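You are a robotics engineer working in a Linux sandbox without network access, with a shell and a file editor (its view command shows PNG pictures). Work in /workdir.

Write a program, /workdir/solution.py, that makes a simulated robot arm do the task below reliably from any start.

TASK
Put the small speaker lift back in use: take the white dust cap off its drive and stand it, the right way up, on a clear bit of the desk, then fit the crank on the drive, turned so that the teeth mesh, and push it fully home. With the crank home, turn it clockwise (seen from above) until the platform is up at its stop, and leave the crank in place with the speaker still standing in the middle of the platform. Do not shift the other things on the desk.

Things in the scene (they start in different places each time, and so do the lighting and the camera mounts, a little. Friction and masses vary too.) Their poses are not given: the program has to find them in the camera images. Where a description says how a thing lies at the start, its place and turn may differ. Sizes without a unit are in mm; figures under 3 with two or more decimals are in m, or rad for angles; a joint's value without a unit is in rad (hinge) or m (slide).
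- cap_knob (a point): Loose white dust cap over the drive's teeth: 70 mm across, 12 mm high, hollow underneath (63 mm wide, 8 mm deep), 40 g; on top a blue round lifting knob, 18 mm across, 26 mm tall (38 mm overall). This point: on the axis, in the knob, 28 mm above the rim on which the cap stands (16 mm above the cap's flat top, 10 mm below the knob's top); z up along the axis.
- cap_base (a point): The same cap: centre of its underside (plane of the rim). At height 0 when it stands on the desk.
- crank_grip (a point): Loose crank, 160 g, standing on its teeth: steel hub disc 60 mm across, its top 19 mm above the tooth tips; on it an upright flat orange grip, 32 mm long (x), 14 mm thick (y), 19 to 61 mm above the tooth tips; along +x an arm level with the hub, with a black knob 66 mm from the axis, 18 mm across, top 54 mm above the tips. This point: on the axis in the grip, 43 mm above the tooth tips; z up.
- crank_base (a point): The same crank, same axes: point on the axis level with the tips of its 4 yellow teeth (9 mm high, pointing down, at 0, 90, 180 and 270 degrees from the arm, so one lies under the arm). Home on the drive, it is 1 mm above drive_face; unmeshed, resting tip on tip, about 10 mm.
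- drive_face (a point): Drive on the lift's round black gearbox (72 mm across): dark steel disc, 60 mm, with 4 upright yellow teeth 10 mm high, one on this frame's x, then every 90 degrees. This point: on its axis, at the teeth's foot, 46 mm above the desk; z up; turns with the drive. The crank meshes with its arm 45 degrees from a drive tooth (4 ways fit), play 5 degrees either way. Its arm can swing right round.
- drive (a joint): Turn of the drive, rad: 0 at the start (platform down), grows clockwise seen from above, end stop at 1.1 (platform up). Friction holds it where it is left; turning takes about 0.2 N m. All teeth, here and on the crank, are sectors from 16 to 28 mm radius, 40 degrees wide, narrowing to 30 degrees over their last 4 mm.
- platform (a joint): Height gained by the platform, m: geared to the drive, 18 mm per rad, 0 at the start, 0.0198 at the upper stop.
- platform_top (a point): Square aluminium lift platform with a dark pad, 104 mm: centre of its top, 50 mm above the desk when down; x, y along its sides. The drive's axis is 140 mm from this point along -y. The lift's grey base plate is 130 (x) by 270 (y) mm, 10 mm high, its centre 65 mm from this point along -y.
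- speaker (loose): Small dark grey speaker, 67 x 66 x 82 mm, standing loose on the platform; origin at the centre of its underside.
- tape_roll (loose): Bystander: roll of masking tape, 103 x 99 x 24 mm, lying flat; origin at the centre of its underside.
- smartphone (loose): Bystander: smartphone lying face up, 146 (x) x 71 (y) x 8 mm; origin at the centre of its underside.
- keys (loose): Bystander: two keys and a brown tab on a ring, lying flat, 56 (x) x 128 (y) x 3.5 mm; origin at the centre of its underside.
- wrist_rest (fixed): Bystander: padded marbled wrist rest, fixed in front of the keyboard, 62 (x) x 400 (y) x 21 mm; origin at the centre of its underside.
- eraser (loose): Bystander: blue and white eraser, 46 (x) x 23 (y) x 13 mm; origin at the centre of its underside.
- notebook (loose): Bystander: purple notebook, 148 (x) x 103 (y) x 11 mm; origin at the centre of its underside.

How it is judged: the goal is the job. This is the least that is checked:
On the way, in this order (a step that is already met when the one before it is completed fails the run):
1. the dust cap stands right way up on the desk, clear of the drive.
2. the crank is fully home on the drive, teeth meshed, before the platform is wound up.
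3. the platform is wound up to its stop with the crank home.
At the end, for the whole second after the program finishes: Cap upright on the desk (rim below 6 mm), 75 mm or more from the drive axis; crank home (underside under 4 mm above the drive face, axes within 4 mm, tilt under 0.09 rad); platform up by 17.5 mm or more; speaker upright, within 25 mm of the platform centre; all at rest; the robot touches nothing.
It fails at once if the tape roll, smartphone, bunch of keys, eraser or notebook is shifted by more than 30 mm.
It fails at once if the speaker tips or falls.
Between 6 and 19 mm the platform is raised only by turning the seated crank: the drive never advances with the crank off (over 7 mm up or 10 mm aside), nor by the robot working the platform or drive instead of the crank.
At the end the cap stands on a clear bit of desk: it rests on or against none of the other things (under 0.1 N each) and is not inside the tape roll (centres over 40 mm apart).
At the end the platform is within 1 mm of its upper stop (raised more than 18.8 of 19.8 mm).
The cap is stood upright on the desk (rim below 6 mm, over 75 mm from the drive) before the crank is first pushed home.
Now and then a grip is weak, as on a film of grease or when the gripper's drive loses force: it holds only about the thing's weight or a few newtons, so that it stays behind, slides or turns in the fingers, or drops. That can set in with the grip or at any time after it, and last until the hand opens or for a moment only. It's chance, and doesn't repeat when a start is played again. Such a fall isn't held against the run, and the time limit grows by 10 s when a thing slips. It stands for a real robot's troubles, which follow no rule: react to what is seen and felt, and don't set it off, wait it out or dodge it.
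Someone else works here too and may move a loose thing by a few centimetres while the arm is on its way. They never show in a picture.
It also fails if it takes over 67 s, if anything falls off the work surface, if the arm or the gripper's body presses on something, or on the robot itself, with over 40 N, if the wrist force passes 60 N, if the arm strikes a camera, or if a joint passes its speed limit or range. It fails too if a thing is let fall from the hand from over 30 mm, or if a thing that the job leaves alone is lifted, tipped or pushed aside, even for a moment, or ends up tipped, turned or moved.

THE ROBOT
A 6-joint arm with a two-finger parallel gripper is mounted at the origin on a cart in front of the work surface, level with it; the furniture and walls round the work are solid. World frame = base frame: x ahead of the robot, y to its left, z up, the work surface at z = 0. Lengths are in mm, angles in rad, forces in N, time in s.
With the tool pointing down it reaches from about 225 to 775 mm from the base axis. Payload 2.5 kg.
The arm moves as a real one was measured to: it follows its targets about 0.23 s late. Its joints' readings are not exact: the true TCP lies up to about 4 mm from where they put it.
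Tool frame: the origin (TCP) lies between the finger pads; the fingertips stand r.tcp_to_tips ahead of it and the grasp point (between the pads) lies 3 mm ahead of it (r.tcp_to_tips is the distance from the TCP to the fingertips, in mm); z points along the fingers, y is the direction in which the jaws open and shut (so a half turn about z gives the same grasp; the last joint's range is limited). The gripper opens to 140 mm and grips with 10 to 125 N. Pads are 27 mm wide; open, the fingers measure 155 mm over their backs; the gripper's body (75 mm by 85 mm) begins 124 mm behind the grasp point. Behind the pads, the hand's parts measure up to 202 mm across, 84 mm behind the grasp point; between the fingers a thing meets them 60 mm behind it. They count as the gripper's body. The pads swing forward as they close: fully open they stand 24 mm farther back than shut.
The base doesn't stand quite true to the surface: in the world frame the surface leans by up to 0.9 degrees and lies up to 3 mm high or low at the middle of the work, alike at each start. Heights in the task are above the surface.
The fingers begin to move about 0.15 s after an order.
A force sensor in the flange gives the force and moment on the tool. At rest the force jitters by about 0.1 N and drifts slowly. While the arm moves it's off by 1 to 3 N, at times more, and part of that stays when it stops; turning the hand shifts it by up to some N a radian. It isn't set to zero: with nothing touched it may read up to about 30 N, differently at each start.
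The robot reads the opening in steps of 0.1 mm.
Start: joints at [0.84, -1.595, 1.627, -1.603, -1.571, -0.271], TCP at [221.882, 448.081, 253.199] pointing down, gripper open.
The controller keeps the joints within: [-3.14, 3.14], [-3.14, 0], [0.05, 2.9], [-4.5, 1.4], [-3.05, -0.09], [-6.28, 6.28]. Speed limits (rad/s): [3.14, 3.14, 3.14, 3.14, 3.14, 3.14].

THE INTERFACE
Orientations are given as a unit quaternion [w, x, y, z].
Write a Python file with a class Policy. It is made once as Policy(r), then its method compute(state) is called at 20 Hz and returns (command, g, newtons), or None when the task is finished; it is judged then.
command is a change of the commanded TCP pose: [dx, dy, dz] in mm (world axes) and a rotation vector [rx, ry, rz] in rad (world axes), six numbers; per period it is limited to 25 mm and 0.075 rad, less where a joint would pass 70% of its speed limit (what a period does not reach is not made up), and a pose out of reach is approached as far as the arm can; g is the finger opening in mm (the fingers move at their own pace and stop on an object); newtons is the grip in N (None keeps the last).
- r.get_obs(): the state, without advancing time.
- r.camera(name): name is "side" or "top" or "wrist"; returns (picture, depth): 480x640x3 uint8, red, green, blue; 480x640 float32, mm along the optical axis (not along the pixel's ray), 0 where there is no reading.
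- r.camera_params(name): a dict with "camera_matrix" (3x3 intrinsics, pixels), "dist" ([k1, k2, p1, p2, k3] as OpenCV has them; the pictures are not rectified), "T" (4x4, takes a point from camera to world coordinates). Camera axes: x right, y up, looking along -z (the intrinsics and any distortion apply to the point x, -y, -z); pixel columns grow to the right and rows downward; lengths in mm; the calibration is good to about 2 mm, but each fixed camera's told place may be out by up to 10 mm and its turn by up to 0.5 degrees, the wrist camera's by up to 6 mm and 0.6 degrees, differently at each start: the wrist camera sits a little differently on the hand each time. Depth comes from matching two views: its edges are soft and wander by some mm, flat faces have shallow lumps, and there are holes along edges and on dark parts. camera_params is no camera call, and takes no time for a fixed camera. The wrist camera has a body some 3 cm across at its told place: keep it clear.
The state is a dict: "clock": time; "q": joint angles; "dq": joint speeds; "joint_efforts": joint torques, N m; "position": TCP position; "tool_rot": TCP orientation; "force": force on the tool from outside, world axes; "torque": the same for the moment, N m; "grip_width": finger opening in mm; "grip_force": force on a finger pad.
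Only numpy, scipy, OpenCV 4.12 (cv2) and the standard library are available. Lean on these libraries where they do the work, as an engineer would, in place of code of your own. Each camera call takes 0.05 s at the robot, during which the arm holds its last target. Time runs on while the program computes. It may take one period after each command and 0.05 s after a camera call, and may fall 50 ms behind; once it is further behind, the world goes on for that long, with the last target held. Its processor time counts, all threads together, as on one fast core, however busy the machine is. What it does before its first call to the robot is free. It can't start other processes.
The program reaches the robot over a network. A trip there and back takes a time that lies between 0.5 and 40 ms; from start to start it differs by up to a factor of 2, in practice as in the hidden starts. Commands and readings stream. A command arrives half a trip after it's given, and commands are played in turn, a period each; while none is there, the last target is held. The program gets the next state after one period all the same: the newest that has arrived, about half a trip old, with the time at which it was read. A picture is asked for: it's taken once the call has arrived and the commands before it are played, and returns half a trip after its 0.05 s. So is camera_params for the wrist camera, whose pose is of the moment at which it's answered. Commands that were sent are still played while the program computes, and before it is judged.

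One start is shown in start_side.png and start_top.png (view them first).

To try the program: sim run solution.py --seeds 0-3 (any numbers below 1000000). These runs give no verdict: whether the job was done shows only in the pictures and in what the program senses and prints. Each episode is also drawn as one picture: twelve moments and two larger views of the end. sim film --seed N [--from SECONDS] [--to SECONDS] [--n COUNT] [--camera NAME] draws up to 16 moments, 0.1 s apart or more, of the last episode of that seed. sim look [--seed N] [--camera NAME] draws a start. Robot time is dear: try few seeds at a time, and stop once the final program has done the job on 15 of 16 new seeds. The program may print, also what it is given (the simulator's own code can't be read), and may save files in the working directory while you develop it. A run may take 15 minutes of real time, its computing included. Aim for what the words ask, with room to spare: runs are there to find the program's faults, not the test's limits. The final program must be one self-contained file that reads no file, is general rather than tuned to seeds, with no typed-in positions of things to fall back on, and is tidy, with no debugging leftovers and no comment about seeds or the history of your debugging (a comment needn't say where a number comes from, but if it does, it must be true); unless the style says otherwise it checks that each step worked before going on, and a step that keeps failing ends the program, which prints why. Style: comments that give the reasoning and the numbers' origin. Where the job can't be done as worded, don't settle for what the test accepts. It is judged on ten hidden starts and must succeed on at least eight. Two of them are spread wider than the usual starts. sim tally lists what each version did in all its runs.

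View /workdir/start_side.png

View /workdir/start_top.png

```bash
cd /workdir; ls -la; sim --help; nproc; python3 -c "import matplotlib, PIL; print('ok')"
```

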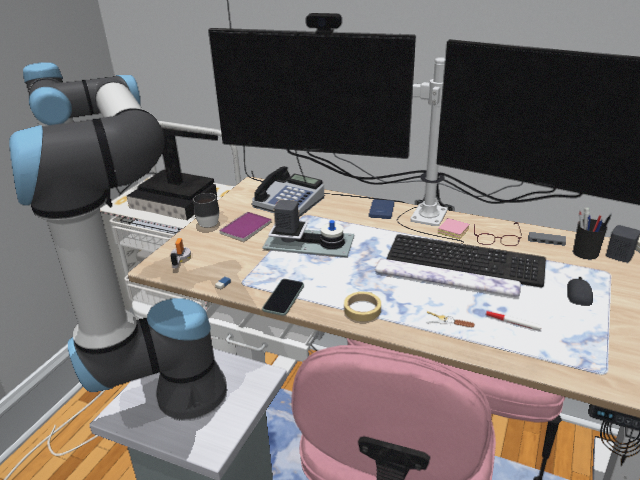

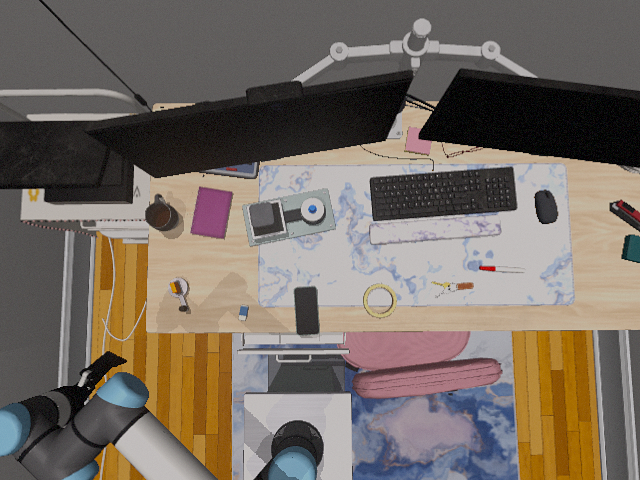

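```text
total 1004
drwxr-xr-x  3 agent agent   4096 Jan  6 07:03 .
drwxr-xr-x 23 root  root    4096 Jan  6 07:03 ..
drwxr-xr-x  2 agent agent   4096 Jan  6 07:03 pics
-rw-r--r--  1 agent agent 490162 Jan  1  1970 start_side.png
-rw-r--r--  1 agent agent 523344 Jan  1  1970 start_top.png
usage: sim [-h] {run,look,film,tally} ...

positional arguments:
  {run,look,film,tally}

options:
  -h, --help            show this help message and exit
4
Traceback (most recent call last):
  File "<string>", line 1, in <module>
    import matplotlib, PIL; print('ok')
    ^^^^^^^^^^^^^^^^^^^^^^
ModuleNotFoundError: No module named 'matplotlib'
```

```bash
cd /workdir; for c in run look film tally; do sim $c --help; done; ls pics; python3 -V; for s in 1 2 3 4 5 6; do sim look --seed $s --camera top; done; sim look --seed 1 --camera wrist
```

```text
usage: sim run [-h] [--seeds SEEDS] [--film] program

positional arguments:
  program

options:
  -h, --help     show this help message and exit
  --seeds SEEDS
  --film
usage: sim look [-h] [--seed SEED] [--camera CAMERA]

options:
  -h, --help       show this help message and exit
  --seed SEED
  --camera CAMERA
usage: sim film [-h] [--seed SEED] [--from START] [--to STOP] [--n N]
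                [--camera CAMERA]

options:
  -h, --help       show this help message and exit
  --seed SEED
  --from START
  --to STOP
  --n N
  --camera CAMERA
usage: sim tally [-h] [program]

positional arguments:
  program

options:
  -h, --help  show this help message and exit
Python 3.13.15
picture: /workdir/pics/look_1.png
picture: /workdir/pics/look_2.png
picture: /workdir/pics/look_3.png
picture: /workdir/pics/look_4.png
picture: /workdir/pics/look_5.png
picture: /workdir/pics/look_6.png
picture: /workdir/pics/look_7.png
```

```bash
cd /workdir; python3 -c "
import cv2,numpy as np
I=[cv2.imread(f'pics/look_{i}.png') for i in range(1,8)]
print([i.shape for i in I])
J=[cv2.resize(i[130:350,120:480],None,fx=2,fy=2,interpolation=cv2.INTER_CUBIC) for i in I[:6]]
cv2.imwrite('m.png',np.vstack([np.hstack(J[i:i+2]) for i in (0,2,4)]))"
```

View /workdir/m.png

View /workdir/pics/look_7.png

```text
[(480, 640, 3), (480, 640, 3), (480, 640, 3), (480, 640, 3), (480, 640, 3), (480, 640, 3), (480, 640, 3)]
```

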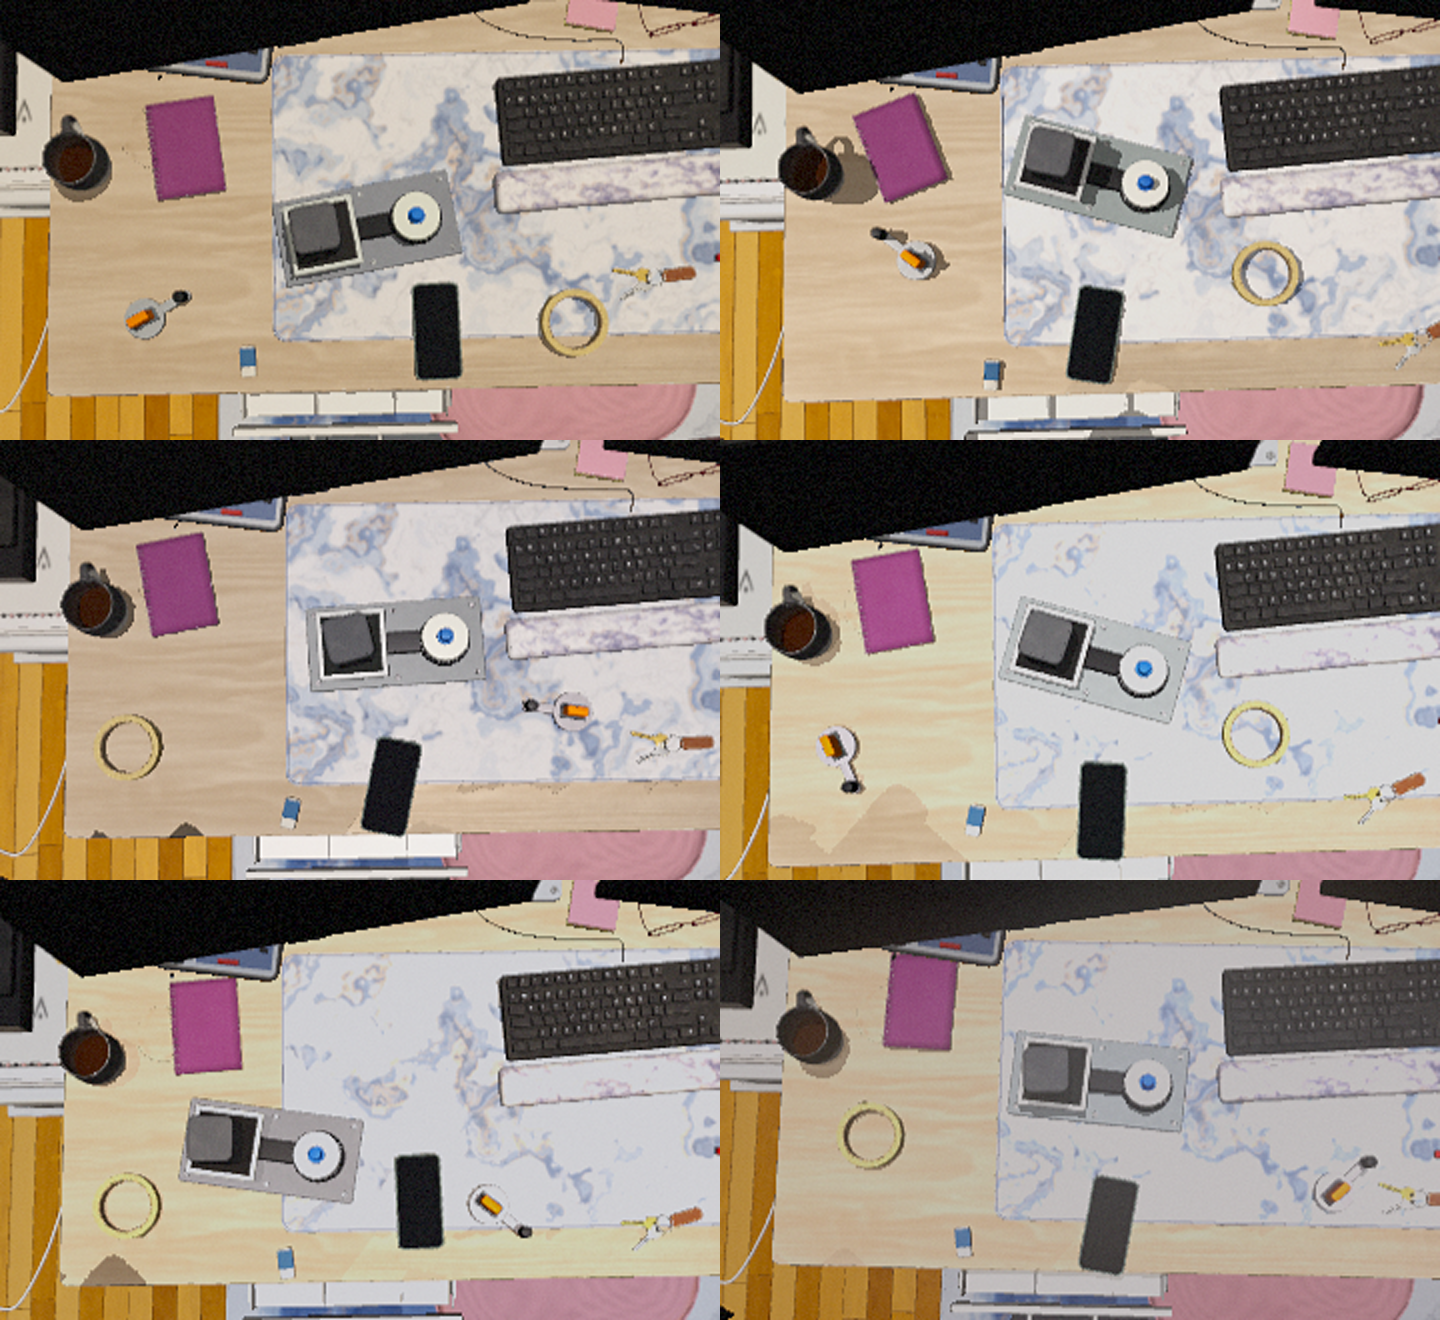

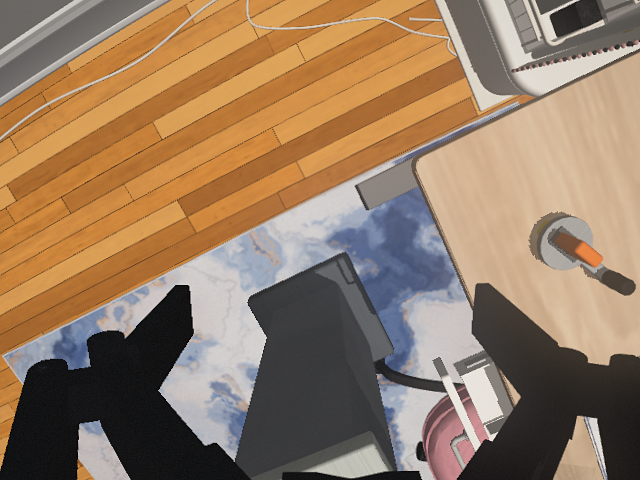

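```bash
cd /workdir; mkdir -p d; cat > probe.py <<'E'
import numpy as np, pickle, time
class Policy:
    def __init__(s,r):
        s.r=r
        o=r.get_obs(); print(o, r.tcp_to_tips, [a for a in dir(r) if not a.startswith('_')])
        D={'obs':o}
        for n in ('top','side','wrist'):
            D[n]=r.camera(n)+(r.camera_params(n),)
            print(n,D[n][2], r.get_obs()['clock'])
        pickle.dump(D,open(f'd/probe_{time.time():.0f}_{o["force"][0]:.2f}.pkl','wb'))
    def compute(s,st): return None
E
sim run probe.py --seeds 1-3; ls d
```

```text
seed 1: ran (1.49 s)
  peaks (forces smoothed over 0.04 s; joint_speed as a share of its limit): {'wrist_N': 0.03, 'joint_speed': 0.0}
  printed:
    {'clock': 0.0, 'q': array([ 0.8397  , -1.5945  ,  1.6272  , -1.6035  , -1.5708  , -0.271296]), 'dq': array([-0.00115669,  0.00068604, -0.0034692 ,  0.00033091,  0.00279691,
            0.00293665]), 'joint_efforts': array([ 2.98300822e-01, -2.32886152e+01, -2.36630142e+01, -2.61012567e+00,
            1.11046753e-02,  3.53366554e-03]), 'position': array([221.88232944, 448.08105354, 253.1988611 ]), 'tool_rot': array([1.24796071e-06, 8.49637917e-01, 5.27366485e-01, 2.27789639e-06]), 'force': array([ 0.83735014, -6.76993317, -2.88535151]), 'torque': array([-0.05681698,  0.03734049, -0.08192519]), 'grip_force': 0.0, 'grip_width': 140.06} 22.0 ['PlanningError', 'camera', 'camera_params', 'get_obs', 'tcp_to_tips']
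    top {'camera_matrix': array([[454.57708133,   0.        , 318.4528945 ],
           [  0.        , 454.57708133, 241.76995796],
           [  0.        ,   0.        ,   1.        ]]), 'dist': array([-0.00536321,  0.        ,  0.        ,  0.        ,  0.        ]), 'T': array([[-1.90887810e-02,  9.95210433e-01, -9.58739419e-02,
             4.39603195e+02],
           [-9.99802352e-01, -1.95334437e-02, -3.70151541e-03,
            -6.34822814e+01],
           [-5.55653501e-03,  9.57843352e-02,  9.95386601e-01,
             1.37309446e+03],
           [ 0.00000000e+00,  0.00000000e+00,  0.00000000e+00,
             1.00000000e+00]])} 0.0583
    side {'camera_matrix': array([[588.07324772,   0.        , 323.88504743],
           [  0.        , 588.07324772, 237.57185581],
           [  0.        ,   0.        ,   1.        ]]), 'dist': array([0.06485655, 0.        , 0.        , 0.        , 0.        ]), 'T': array([[ 3.97872511e-01,  4.92842946e-01, -7.73823814e-01,
            -7.55502068e+02],
           [-9.17383407e-01,  2.04293682e-01, -3.41572505e-01,
            -6.80057425e+02],
           [-1.02542836e-02,  8.45795437e-01,  5.33408781e-01,
             9.76717850e+02],
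           [ 0.00000000e+00,  0.00000000e+00,  0.00000000e+00,
             1.00000000e+00]])} 0.125
    wrist {'camera_matrix': array([[432.11060202,   0.        , 318.1214632 ],
           [  0.        , 432.11060202, 242.81606066],
           [  0.        ,   0.        ,   1.        ]]), 'dist': array([-0.080778,  0.      ,  0.      ,  0.      ,  0.      ]), 'T': array([[ 8.96244688e-01,  4.30718691e-01,  1.05956914e-01,
             2.47835748e+02],
           [-4.43559324e-01,  8.69884995e-01,  2.15766590e-01,
             5.24283761e+02],
           [ 7.64373170e-04, -2.40377837e-01,  9.70679098e-01,
             4.55081647e+02],
           [ 0.00000000e+00,  0.00000000e+00,  0.00000000e+00,
             1.00000000e+00]])} 0.1917
seed 2: ran (1.49 s)
  peaks (forces smoothed over 0.04 s; joint_speed as a share of its limit): {'wrist_N': 0.03, 'joint_speed': 0.0}
  printed:
    {'clock': 0.0, 'q': array([ 0.8397  , -1.5945  ,  1.6272  , -1.6035  , -1.5708  , -0.271296]), 'dq': array([-0.00159516, -0.00150921,  0.0017692 ,  0.00174585,  0.00109322,
           -0.00271664]), 'joint_efforts': array([ 2.97490927e-01, -2.32919628e+01, -2.36650422e+01, -2.61076536e+00,
            7.25270480e-03, -2.73843364e-03]), 'position': array([221.88232944, 448.08105354, 253.1988611 ]), 'tool_rot': array([1.24796071e-06, 8.49637917e-01, 5.27366485e-01, 2.27789639e-06]), 'force': array([-0.28689631, -2.24684032, -9.67388831]), 'torque': array([ 0.09622574,  0.12558779, -0.03010362]), 'grip_force': 0.0, 'grip_width': 140.06} 22.0 ['PlanningError', 'camera', 'camera_params', 'get_obs', 'tcp_to_tips']
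    top {'camera_matrix': array([[454.57708133,   0.        , 318.4528945 ],
           [  0.        , 454.57708133, 241.76995796],
           [  0.        ,   0.        ,   1.        ]]), 'dist': array([-0.00536321,  0.        ,  0.        ,  0.        ,  0.        ]), 'T': array([[-2.98082459e-02,  9.92485397e-01, -1.18676897e-01,
             4.29004041e+02],
           [-9.99442241e-01, -3.13824021e-02, -1.14171812e-02,
            -7.31745276e+01],
           [-1.50557518e-02,  1.18270378e-01,  9.92867283e-01,
             1.40624086e+03],
           [ 0.00000000e+00,  0.00000000e+00,  0.00000000e+00,
             1.00000000e+00]])} 0.0583
    side {'camera_matrix': array([[588.07324772,   0.        , 323.88504743],
           [  0.        , 588.07324772, 237.57185581],
           [  0.        ,   0.        ,   1.        ]]), 'dist': array([0.06485655, 0.        , 0.        , 0.        , 0.        ]), 'T': array([[ 4.15395246e-01,  4.67452301e-01, -7.80342961e-01,
            -7.49268905e+02],
           [-9.09361911e-01,  1.92150941e-01, -3.68970093e-01,
            -6.82613851e+02],
           [-2.25322846e-02,  8.62882589e-01,  5.04901905e-01,
             9.72563226e+02],
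           [ 0.00000000e+00,  0.00000000e+00,  0.00000000e+00,
             1.00000000e+00]])} 0.1167
    wrist {'camera_matrix': array([[432.11060202,   0.        , 318.1214632 ],
           [  0.        , 432.11060202, 242.81606066],
           [  0.        ,   0.        ,   1.        ]]), 'dist': array([-0.080778,  0.      ,  0.      ,  0.      ,  0.      ]), 'T': array([[ 8.96244659e-01,  4.30718704e-01,  1.05957109e-01,
             2.47841407e+02],
           [-4.43559384e-01,  8.69884973e-01,  2.15766558e-01,
             5.24284648e+02],
           [ 7.64194981e-04, -2.40377895e-01,  9.70679084e-01,
             4.55080299e+02],
           [ 0.00000000e+00,  0.00000000e+00,  0.00000000e+00,
             1.00000000e+00]])} 0.1917
seed 3: ran (1.51 s)
  peaks (forces smoothed over 0.04 s; joint_speed as a share of its limit): {'wrist_N': 0.03, 'joint_speed': 0.0}
  printed:
    {'clock': 0.0, 'q': array([ 0.8397  , -1.5945  ,  1.6272  , -1.6035  , -1.5708  , -0.271296]), 'dq': array([-2.17419906e-03,  1.82299448e-03, -8.19299345e-05,  2.44575674e-03,
           -1.73186197e-03, -1.89094378e-03]), 'joint_efforts': array([ 2.94312407e-01, -2.32975870e+01, -2.36658978e+01, -2.60650475e+00,
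            9.04478285e-03, -5.47452954e-04]), 'position': array([221.88232944, 448.08105354, 253.1988611 ]), 'tool_rot': array([1.24796071e-06, 8.49637917e-01, 5.27366485e-01, 2.27789639e-06]), 'force': array([3.27450532, 0.26097744, 0.84126121]), 'torque': array([-0.00180489, -0.04456466, -0.01173906]), 'grip_force': 0.0, 'grip_width': 140.06} 22.0 ['PlanningError', 'camera', 'camera_params', 'get_obs', 'tcp_to_tips']
    top {'camera_matrix': array([[454.57708133,   0.        , 318.4528945 ],
           [  0.        , 454.57708133, 241.76995796],
           [  0.        ,   0.        ,   1.        ]]), 'dist': array([-0.00536321,  0.        ,  0.        ,  0.        ,  0.        ]), 'T': array([[-1.22551621e-02,  9.94573164e-01, -1.03315205e-01,
             4.43855296e+02],
           [-9.99881447e-01, -1.31523053e-02, -8.00676634e-03,
            -7.33068493e+01],
           [-9.32214805e-03,  1.03204832e-01,  9.94616439e-01,
             1.40048109e+03],
           [ 0.00000000e+00,  0.00000000e+00,  0.00000000e+00,
             1.00000000e+00]])} 0.0583
    side {'camera_matrix': array([[588.07324772,   0.        , 323.88504743],
           [  0.        , 588.07324772, 237.57185581],
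           [  0.        ,   0.        ,   1.        ]]), 'dist': array([0.06485655, 0.        , 0.        , 0.        , 0.        ]), 'T': array([[ 4.31048971e-01,  4.54825301e-01, -7.79314270e-01,
            -7.73592609e+02],
           [-9.01846643e-01,  2.45379974e-01, -3.55613977e-01,
            -6.83263452e+02],
           [ 2.94858809e-02,  8.56108997e-01,  5.15953456e-01,
             9.69676741e+02],
           [ 0.00000000e+00,  0.00000000e+00,  0.00000000e+00,
             1.00000000e+00]])} 0.125
    wrist {'camera_matrix': array([[432.11060202,   0.        , 318.1214632 ],
           [  0.        , 432.11060202, 242.81606066],
           [  0.        ,   0.        ,   1.        ]]), 'dist': array([-0.080778,  0.      ,  0.      ,  0.      ,  0.      ]), 'T': array([[ 8.96244595e-01,  4.30718891e-01,  1.05956886e-01,
             2.47837688e+02],
           [-4.43559512e-01,  8.69884933e-01,  2.15766452e-01,
             5.24284072e+02],
           [ 7.64388398e-04, -2.40377701e-01,  9.70679132e-01,
             4.55082550e+02],
           [ 0.00000000e+00,  0.00000000e+00,  0.00000000e+00,
             1.00000000e+00]])} 0.2
3 run
probe_1799219082_0.84.pkl
probe_1799219082_3.27.pkl
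probe_1799219083_-0.29.pkl
```

```bash
cd /workdir; cat > u.py <<'E'
import numpy as np, cv2, pickle, glob
from scipy.spatial.transform import Rotation as Rot
def cloud(dep,p):
    v,u=np.mgrid[:480,:640]
    n=cv2.undistortPoints(np.stack([u,v],-1).reshape(-1,1,2).astype(np.float64),p['camera_matrix'],p['dist']).reshape(480,640,2)
    c=np.dstack([n[...,0]*dep,-n[...,1]*dep,-dep])
    P=c@p['T'][:3,:3].T+p['T'][:3,3]
    P[dep<=0]=np.nan
    return P
def col(z,a,b):
    im=cv2.applyColorMap(np.clip(np.nan_to_num((z-a)/(b-a))*255,0,255).astype(np.uint8),cv2.COLORMAP_TURBO); im[np.isnan(z)]=0; return im
E
python3 -c "
from u import *
np.set_printoptions(suppress=True,precision=3)
D=pickle.load(open(glob.glob('d/probe*0.84.pkl')[0],'rb'))
o=D['obs'];R=Rot.from_quat(o['tool_rot'],scalar_first=True).as_matrix();print(R)
T=np.eye(4);T[:3,:3]=R;T[:3,3]=o['position'];print(np.linalg.inv(T)@D['wrist'][2]['T'])
rows=[]
for n in ('top','side','wrist'):
    im,dep,p=D[n];P=cloud(dep,p)
    rows.append(np.hstack([col(P[...,2],-15,60),col(P[...,2],0,600)]))
cv2.imwrite('m.png',np.vstack(rows))
im,dep,p=D['top'];P=cloud(dep,p)
for uv in [(328,238),(190,290),(160,215),(210,205),(250,320),(300,140),(200,150),(400,100),(380,180),(100,130),(270,92)]: print(uv,P[uv[1],uv[0]])
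Q=np.vstack([cloud(*D[n][1:]).reshape(-1,3) for n in ('top','side')]);Q=Q[np.isfinite(Q[:,0])]
for y in range(-500,600,100):
  m=(abs(Q[:,1]-y)<50)&(Q[:,2]>130)&(Q[:,0]>450)&(Q[:,0]<1100);
  if m.any():print(y,np.percentile(Q[m,0],[1,10,50]),np.percentile(Q[m,2],[1,50,99]))
"
```

View /workdir/m.png

```text
[[ 0.444  0.896  0.   ]
 [ 0.896 -0.444  0.   ]
 [ 0.     0.    -1.   ]]
[[   0.       0.971    0.24    79.806]
 [   1.      -0.      -0.001  -10.558]
 [  -0.001    0.24    -0.971 -201.883]
 [   0.       0.       0.       1.   ]]
(328, 238) [574.669 -86.216  77.853]
(190, 290) [433.841 316.704  49.738]
(160, 215) [655.755 407.618  48.383]
(210, 205) [687.879 266.807  19.872]
(250, 320) [340.72  151.351  -4.565]
(300, 140) [786.752 -20.106 315.178]
(200, 150) [751.113 205.259 367.42 ]
(400, 100) [ 946.294 -292.13   158.054]
(380, 180) [ 753.954 -248.266   20.891]
(100, 130) [726.803 330.321 578.19 ]
(270, 92) [753.782  13.141 662.737]
-500 [788.286 795.609 805.009] [246.559 457.274 601.088]
-400 [804.372 809.438 819.513] [254.682 452.749 602.014]
-300 [819.491 822.756 952.444] [135.044 442.116 600.31 ]
-200 [803.3   808.057 817.545] [228.773 452.777 613.177]
-100 [786.849 792.321 801.391] [255.576 463.035 613.939]
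0 [557.904 761.312 783.537] [133.197 512.475 666.888]
100 [549.786 760.134 768.574] [132.825 472.112 617.204]
200 [739.94  744.742 753.682] [261.796 472.769 618.168]
300 [728.769 732.544 739.795] [266.565 480.812 619.02 ]
400 [465.166 735.589 776.108] [147.825 415.613 604.359]
500 [709.509 720.107 786.523] [140.196 274.931 558.465]
```

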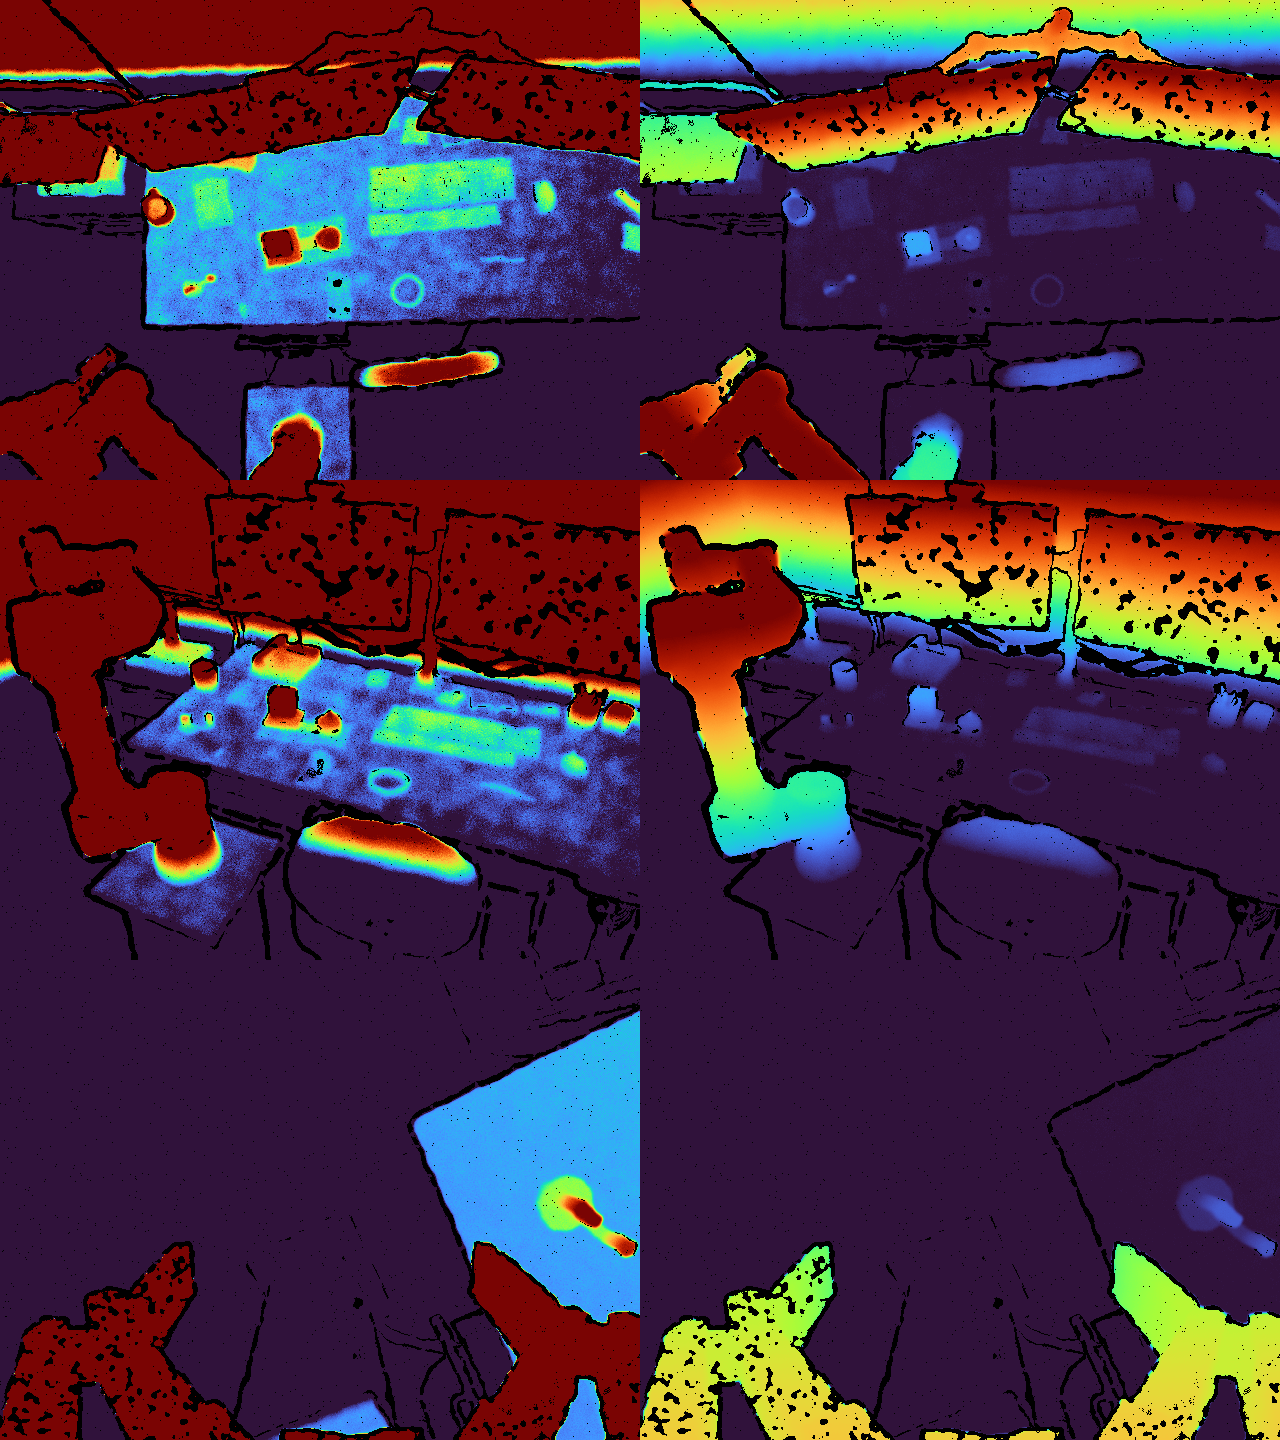

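```bash
cd /workdir; cat > probe.py <<'E'
import numpy as np, pickle, time, cv2
from scipy.spatial.transform import Rotation as Rot
def cloud(dep,p):
    v,u=np.mgrid[:480,:640]
    n=cv2.undistortPoints(np.stack([u,v],-1).reshape(-1,1,2).astype(np.float64),p['camera_matrix'],p['dist']).reshape(480,640,2)
    c=np.dstack([n[...,0]*dep,-n[...,1]*dep,-dep])
    P=c@p['T'][:3,:3].T+p['T'][:3,3]
    P[dep<=0]=np.nan
    return P
class Policy:
    def __init__(s,r):
        s.r=r; s.st=r.get_obs(); s.p=s.st['position'].copy(); R=Rot.from_quat(s.st['tool_rot'],scalar_first=True).as_matrix()
        s.h=np.arctan2(R[1,0],R[0,0]); s.g=140; s.n=30; s.log=[]; s.pics=[]; s.gen=s.run()
    def snap(s,tag,n='wrist'):
        im,d=s.r.camera(n); p=s.r.camera_params(n); s.pics.append((tag,im,d,p,s.st)); return im,cloud(d,p)
    def move(s,p,h=None,v=300,wait=12):
        h=s.h if h is None else h
        p=np.array(p,float);p0=s.p.copy();h0=s.h
        n=int(max(np.linalg.norm(p-p0)/v,abs(h-h0)/1.3,0.2)*1.57*20)+1
        for i in range(1,n+1):
            a=(1-np.cos(np.pi*i/n))/2
            q=p0+(p-p0)*a;k=h0+(h-h0)*a
            c=np.r_[q-s.p,0,0,k-s.h];s.p=q;s.h=k
            yield c
        for i in range(wait): yield np.zeros(6)
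    def blob(s,im,P,lo,hi,z):
        m=(cv2.inRange(cv2.cvtColor(im,cv2.COLOR_RGB2HSV),lo,hi)>0)&(P[...,2]>z)&(P[...,2]<110)&(P[...,0]>330)&(P[...,0]<720)
        n,l,st,c=cv2.connectedComponentsWithStats(m.astype(np.uint8)); i=1+np.argmax(st[1:,4]); Q=P[l==i]
        return Q[Q[:,2]>np.percentile(Q[:,2],90)-4].mean(0)
    def run(s):
        im,P=s.snap('top','top')
        k=s.blob(im,P,(95,130,80),(120,255,255),55); c=s.blob(im,P,(7,150,140),(22,255,255),25); print(k,c)
        s.g=60
        yield from s.move([k[0]-30,k[1],230],np.radians(100)); s.snap('a')
        yield from s.move([k[0],k[1],170]); a=s.blob(*s.snap('b'),(95,130,60),(120,255,255),55)
        yield from s.move(s.p,np.radians(190)); b=s.blob(*s.snap('c'),(95,130,60),(120,255,255),55)
        yield from s.move(s.p,np.radians(280)); d=s.blob(*s.snap('d'),(95,130,60),(120,255,255),55)
        print(a,b,d); k=(a+d)/2; e=b-k
        yield from s.move([k[0],k[1],k[2]+6],np.radians(190)); s.snap('e')
        s.g=0
        yield from s.move(s.p); s.snap('f')
        yield from s.move(s.p+[0,0,35]); s.snap('g')
        yield from s.move(s.p+[70,0,0]); s.snap('h')
        yield from s.move([k[0]-30,k[1]-130,s.p[2]]); s.snap('i')
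        yield from s.move([*s.p[:2],60]); s.snap('j'); f0=s.st['force'][2]
        while s.st['force'][2]-f0<3 and s.p[2]>20:
            s.p[2]-=.25; yield np.array([0,0,-.25,0,0,0])
        yield from s.move(s.p); s.g=50
        yield from s.move(s.p); s.snap('k')
        yield from s.move([*s.p[:2],130])
        yield from s.move([k[0],k[1],115]); s.snap('l')
        yield from s.move(s.p,np.radians(120)); s.snap('m')
        yield from s.move([k[0],k[1],200],wait=0)
        yield from s.move([c[0],c[1],170]); im,P=s.snap('n')
        c=s.blob(im,P,(7,150,100),(22,255,255),25)
        m=(im.max(2)<70)&(P[...,2]>40)&(P[...,2]<70)&(abs(np.linalg.norm(P[...,:2]-c[:2],axis=2)-66)<12)
        kn=P[m].mean(0)-c; h=np.arctan2(kn[1],kn[0]); h=s.h+(h-s.h+np.pi)%(2*np.pi)-np.pi
        yield from s.move([c[0],c[1],110],h); c=s.blob(*s.snap('o'),(7,150,100),(22,255,255),25)
        e=Rot.from_rotvec([0,0,h-np.radians(190)]).apply(e); c=c-e
        yield from s.move([c[0],c[1],c[2]-10]); s.snap('p')
        s.g=0;s.n=80
        yield from s.move(s.p); s.snap('q')
        yield from s.move(s.p+[0,0,40]); s.snap('r')
        pickle.dump((s.pics,s.log),open('d/p2.pkl','wb'))
    def compute(s,st):
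        s.st=st; c=next(s.gen,None); s.log.append((st,s.p.copy(),s.h))
        return None if c is None else (c,s.g,s.n)
E
sim run probe.py --seeds 1; python3 -c "
from u import *
pics,log=pickle.load(open('d/p2.pkl','rb'))
I=[cv2.putText(p[1][...,::-1].copy(),p[0],(10,30),0,1,(0,0,255),2) for p in pics[1:]]
cv2.imwrite('m.png',np.vstack([np.hstack(I[i:i+3]) for i in (0,3,6)]))
cv2.imwrite('m2.png',np.vstack([np.hstack(I[i:i+3]) for i in (9,12,15)]))
"
```

View /workdir/m.png

View /workdir/m2.png

```text
seed 1: ran (41.03 s, 0.17 s of it while the program computed)
  peaks (forces smoothed over 0.04 s; joint_speed as a share of its limit): {'wrist_N': 14.53, 'joint_speed': 0.41}
  printed:
    [577.54812857 -87.18609749  80.69118221] [437.25318404 316.27231192  57.20857251]
    [ 583.64499273 -100.09638659   88.14075933] [589.70298132 -99.42788521  88.15242841] [589.02500298 -93.94441695  88.0940175 ]
seed 1 drawn, picture: /workdir/pics/film_4_1.png
1 run
```

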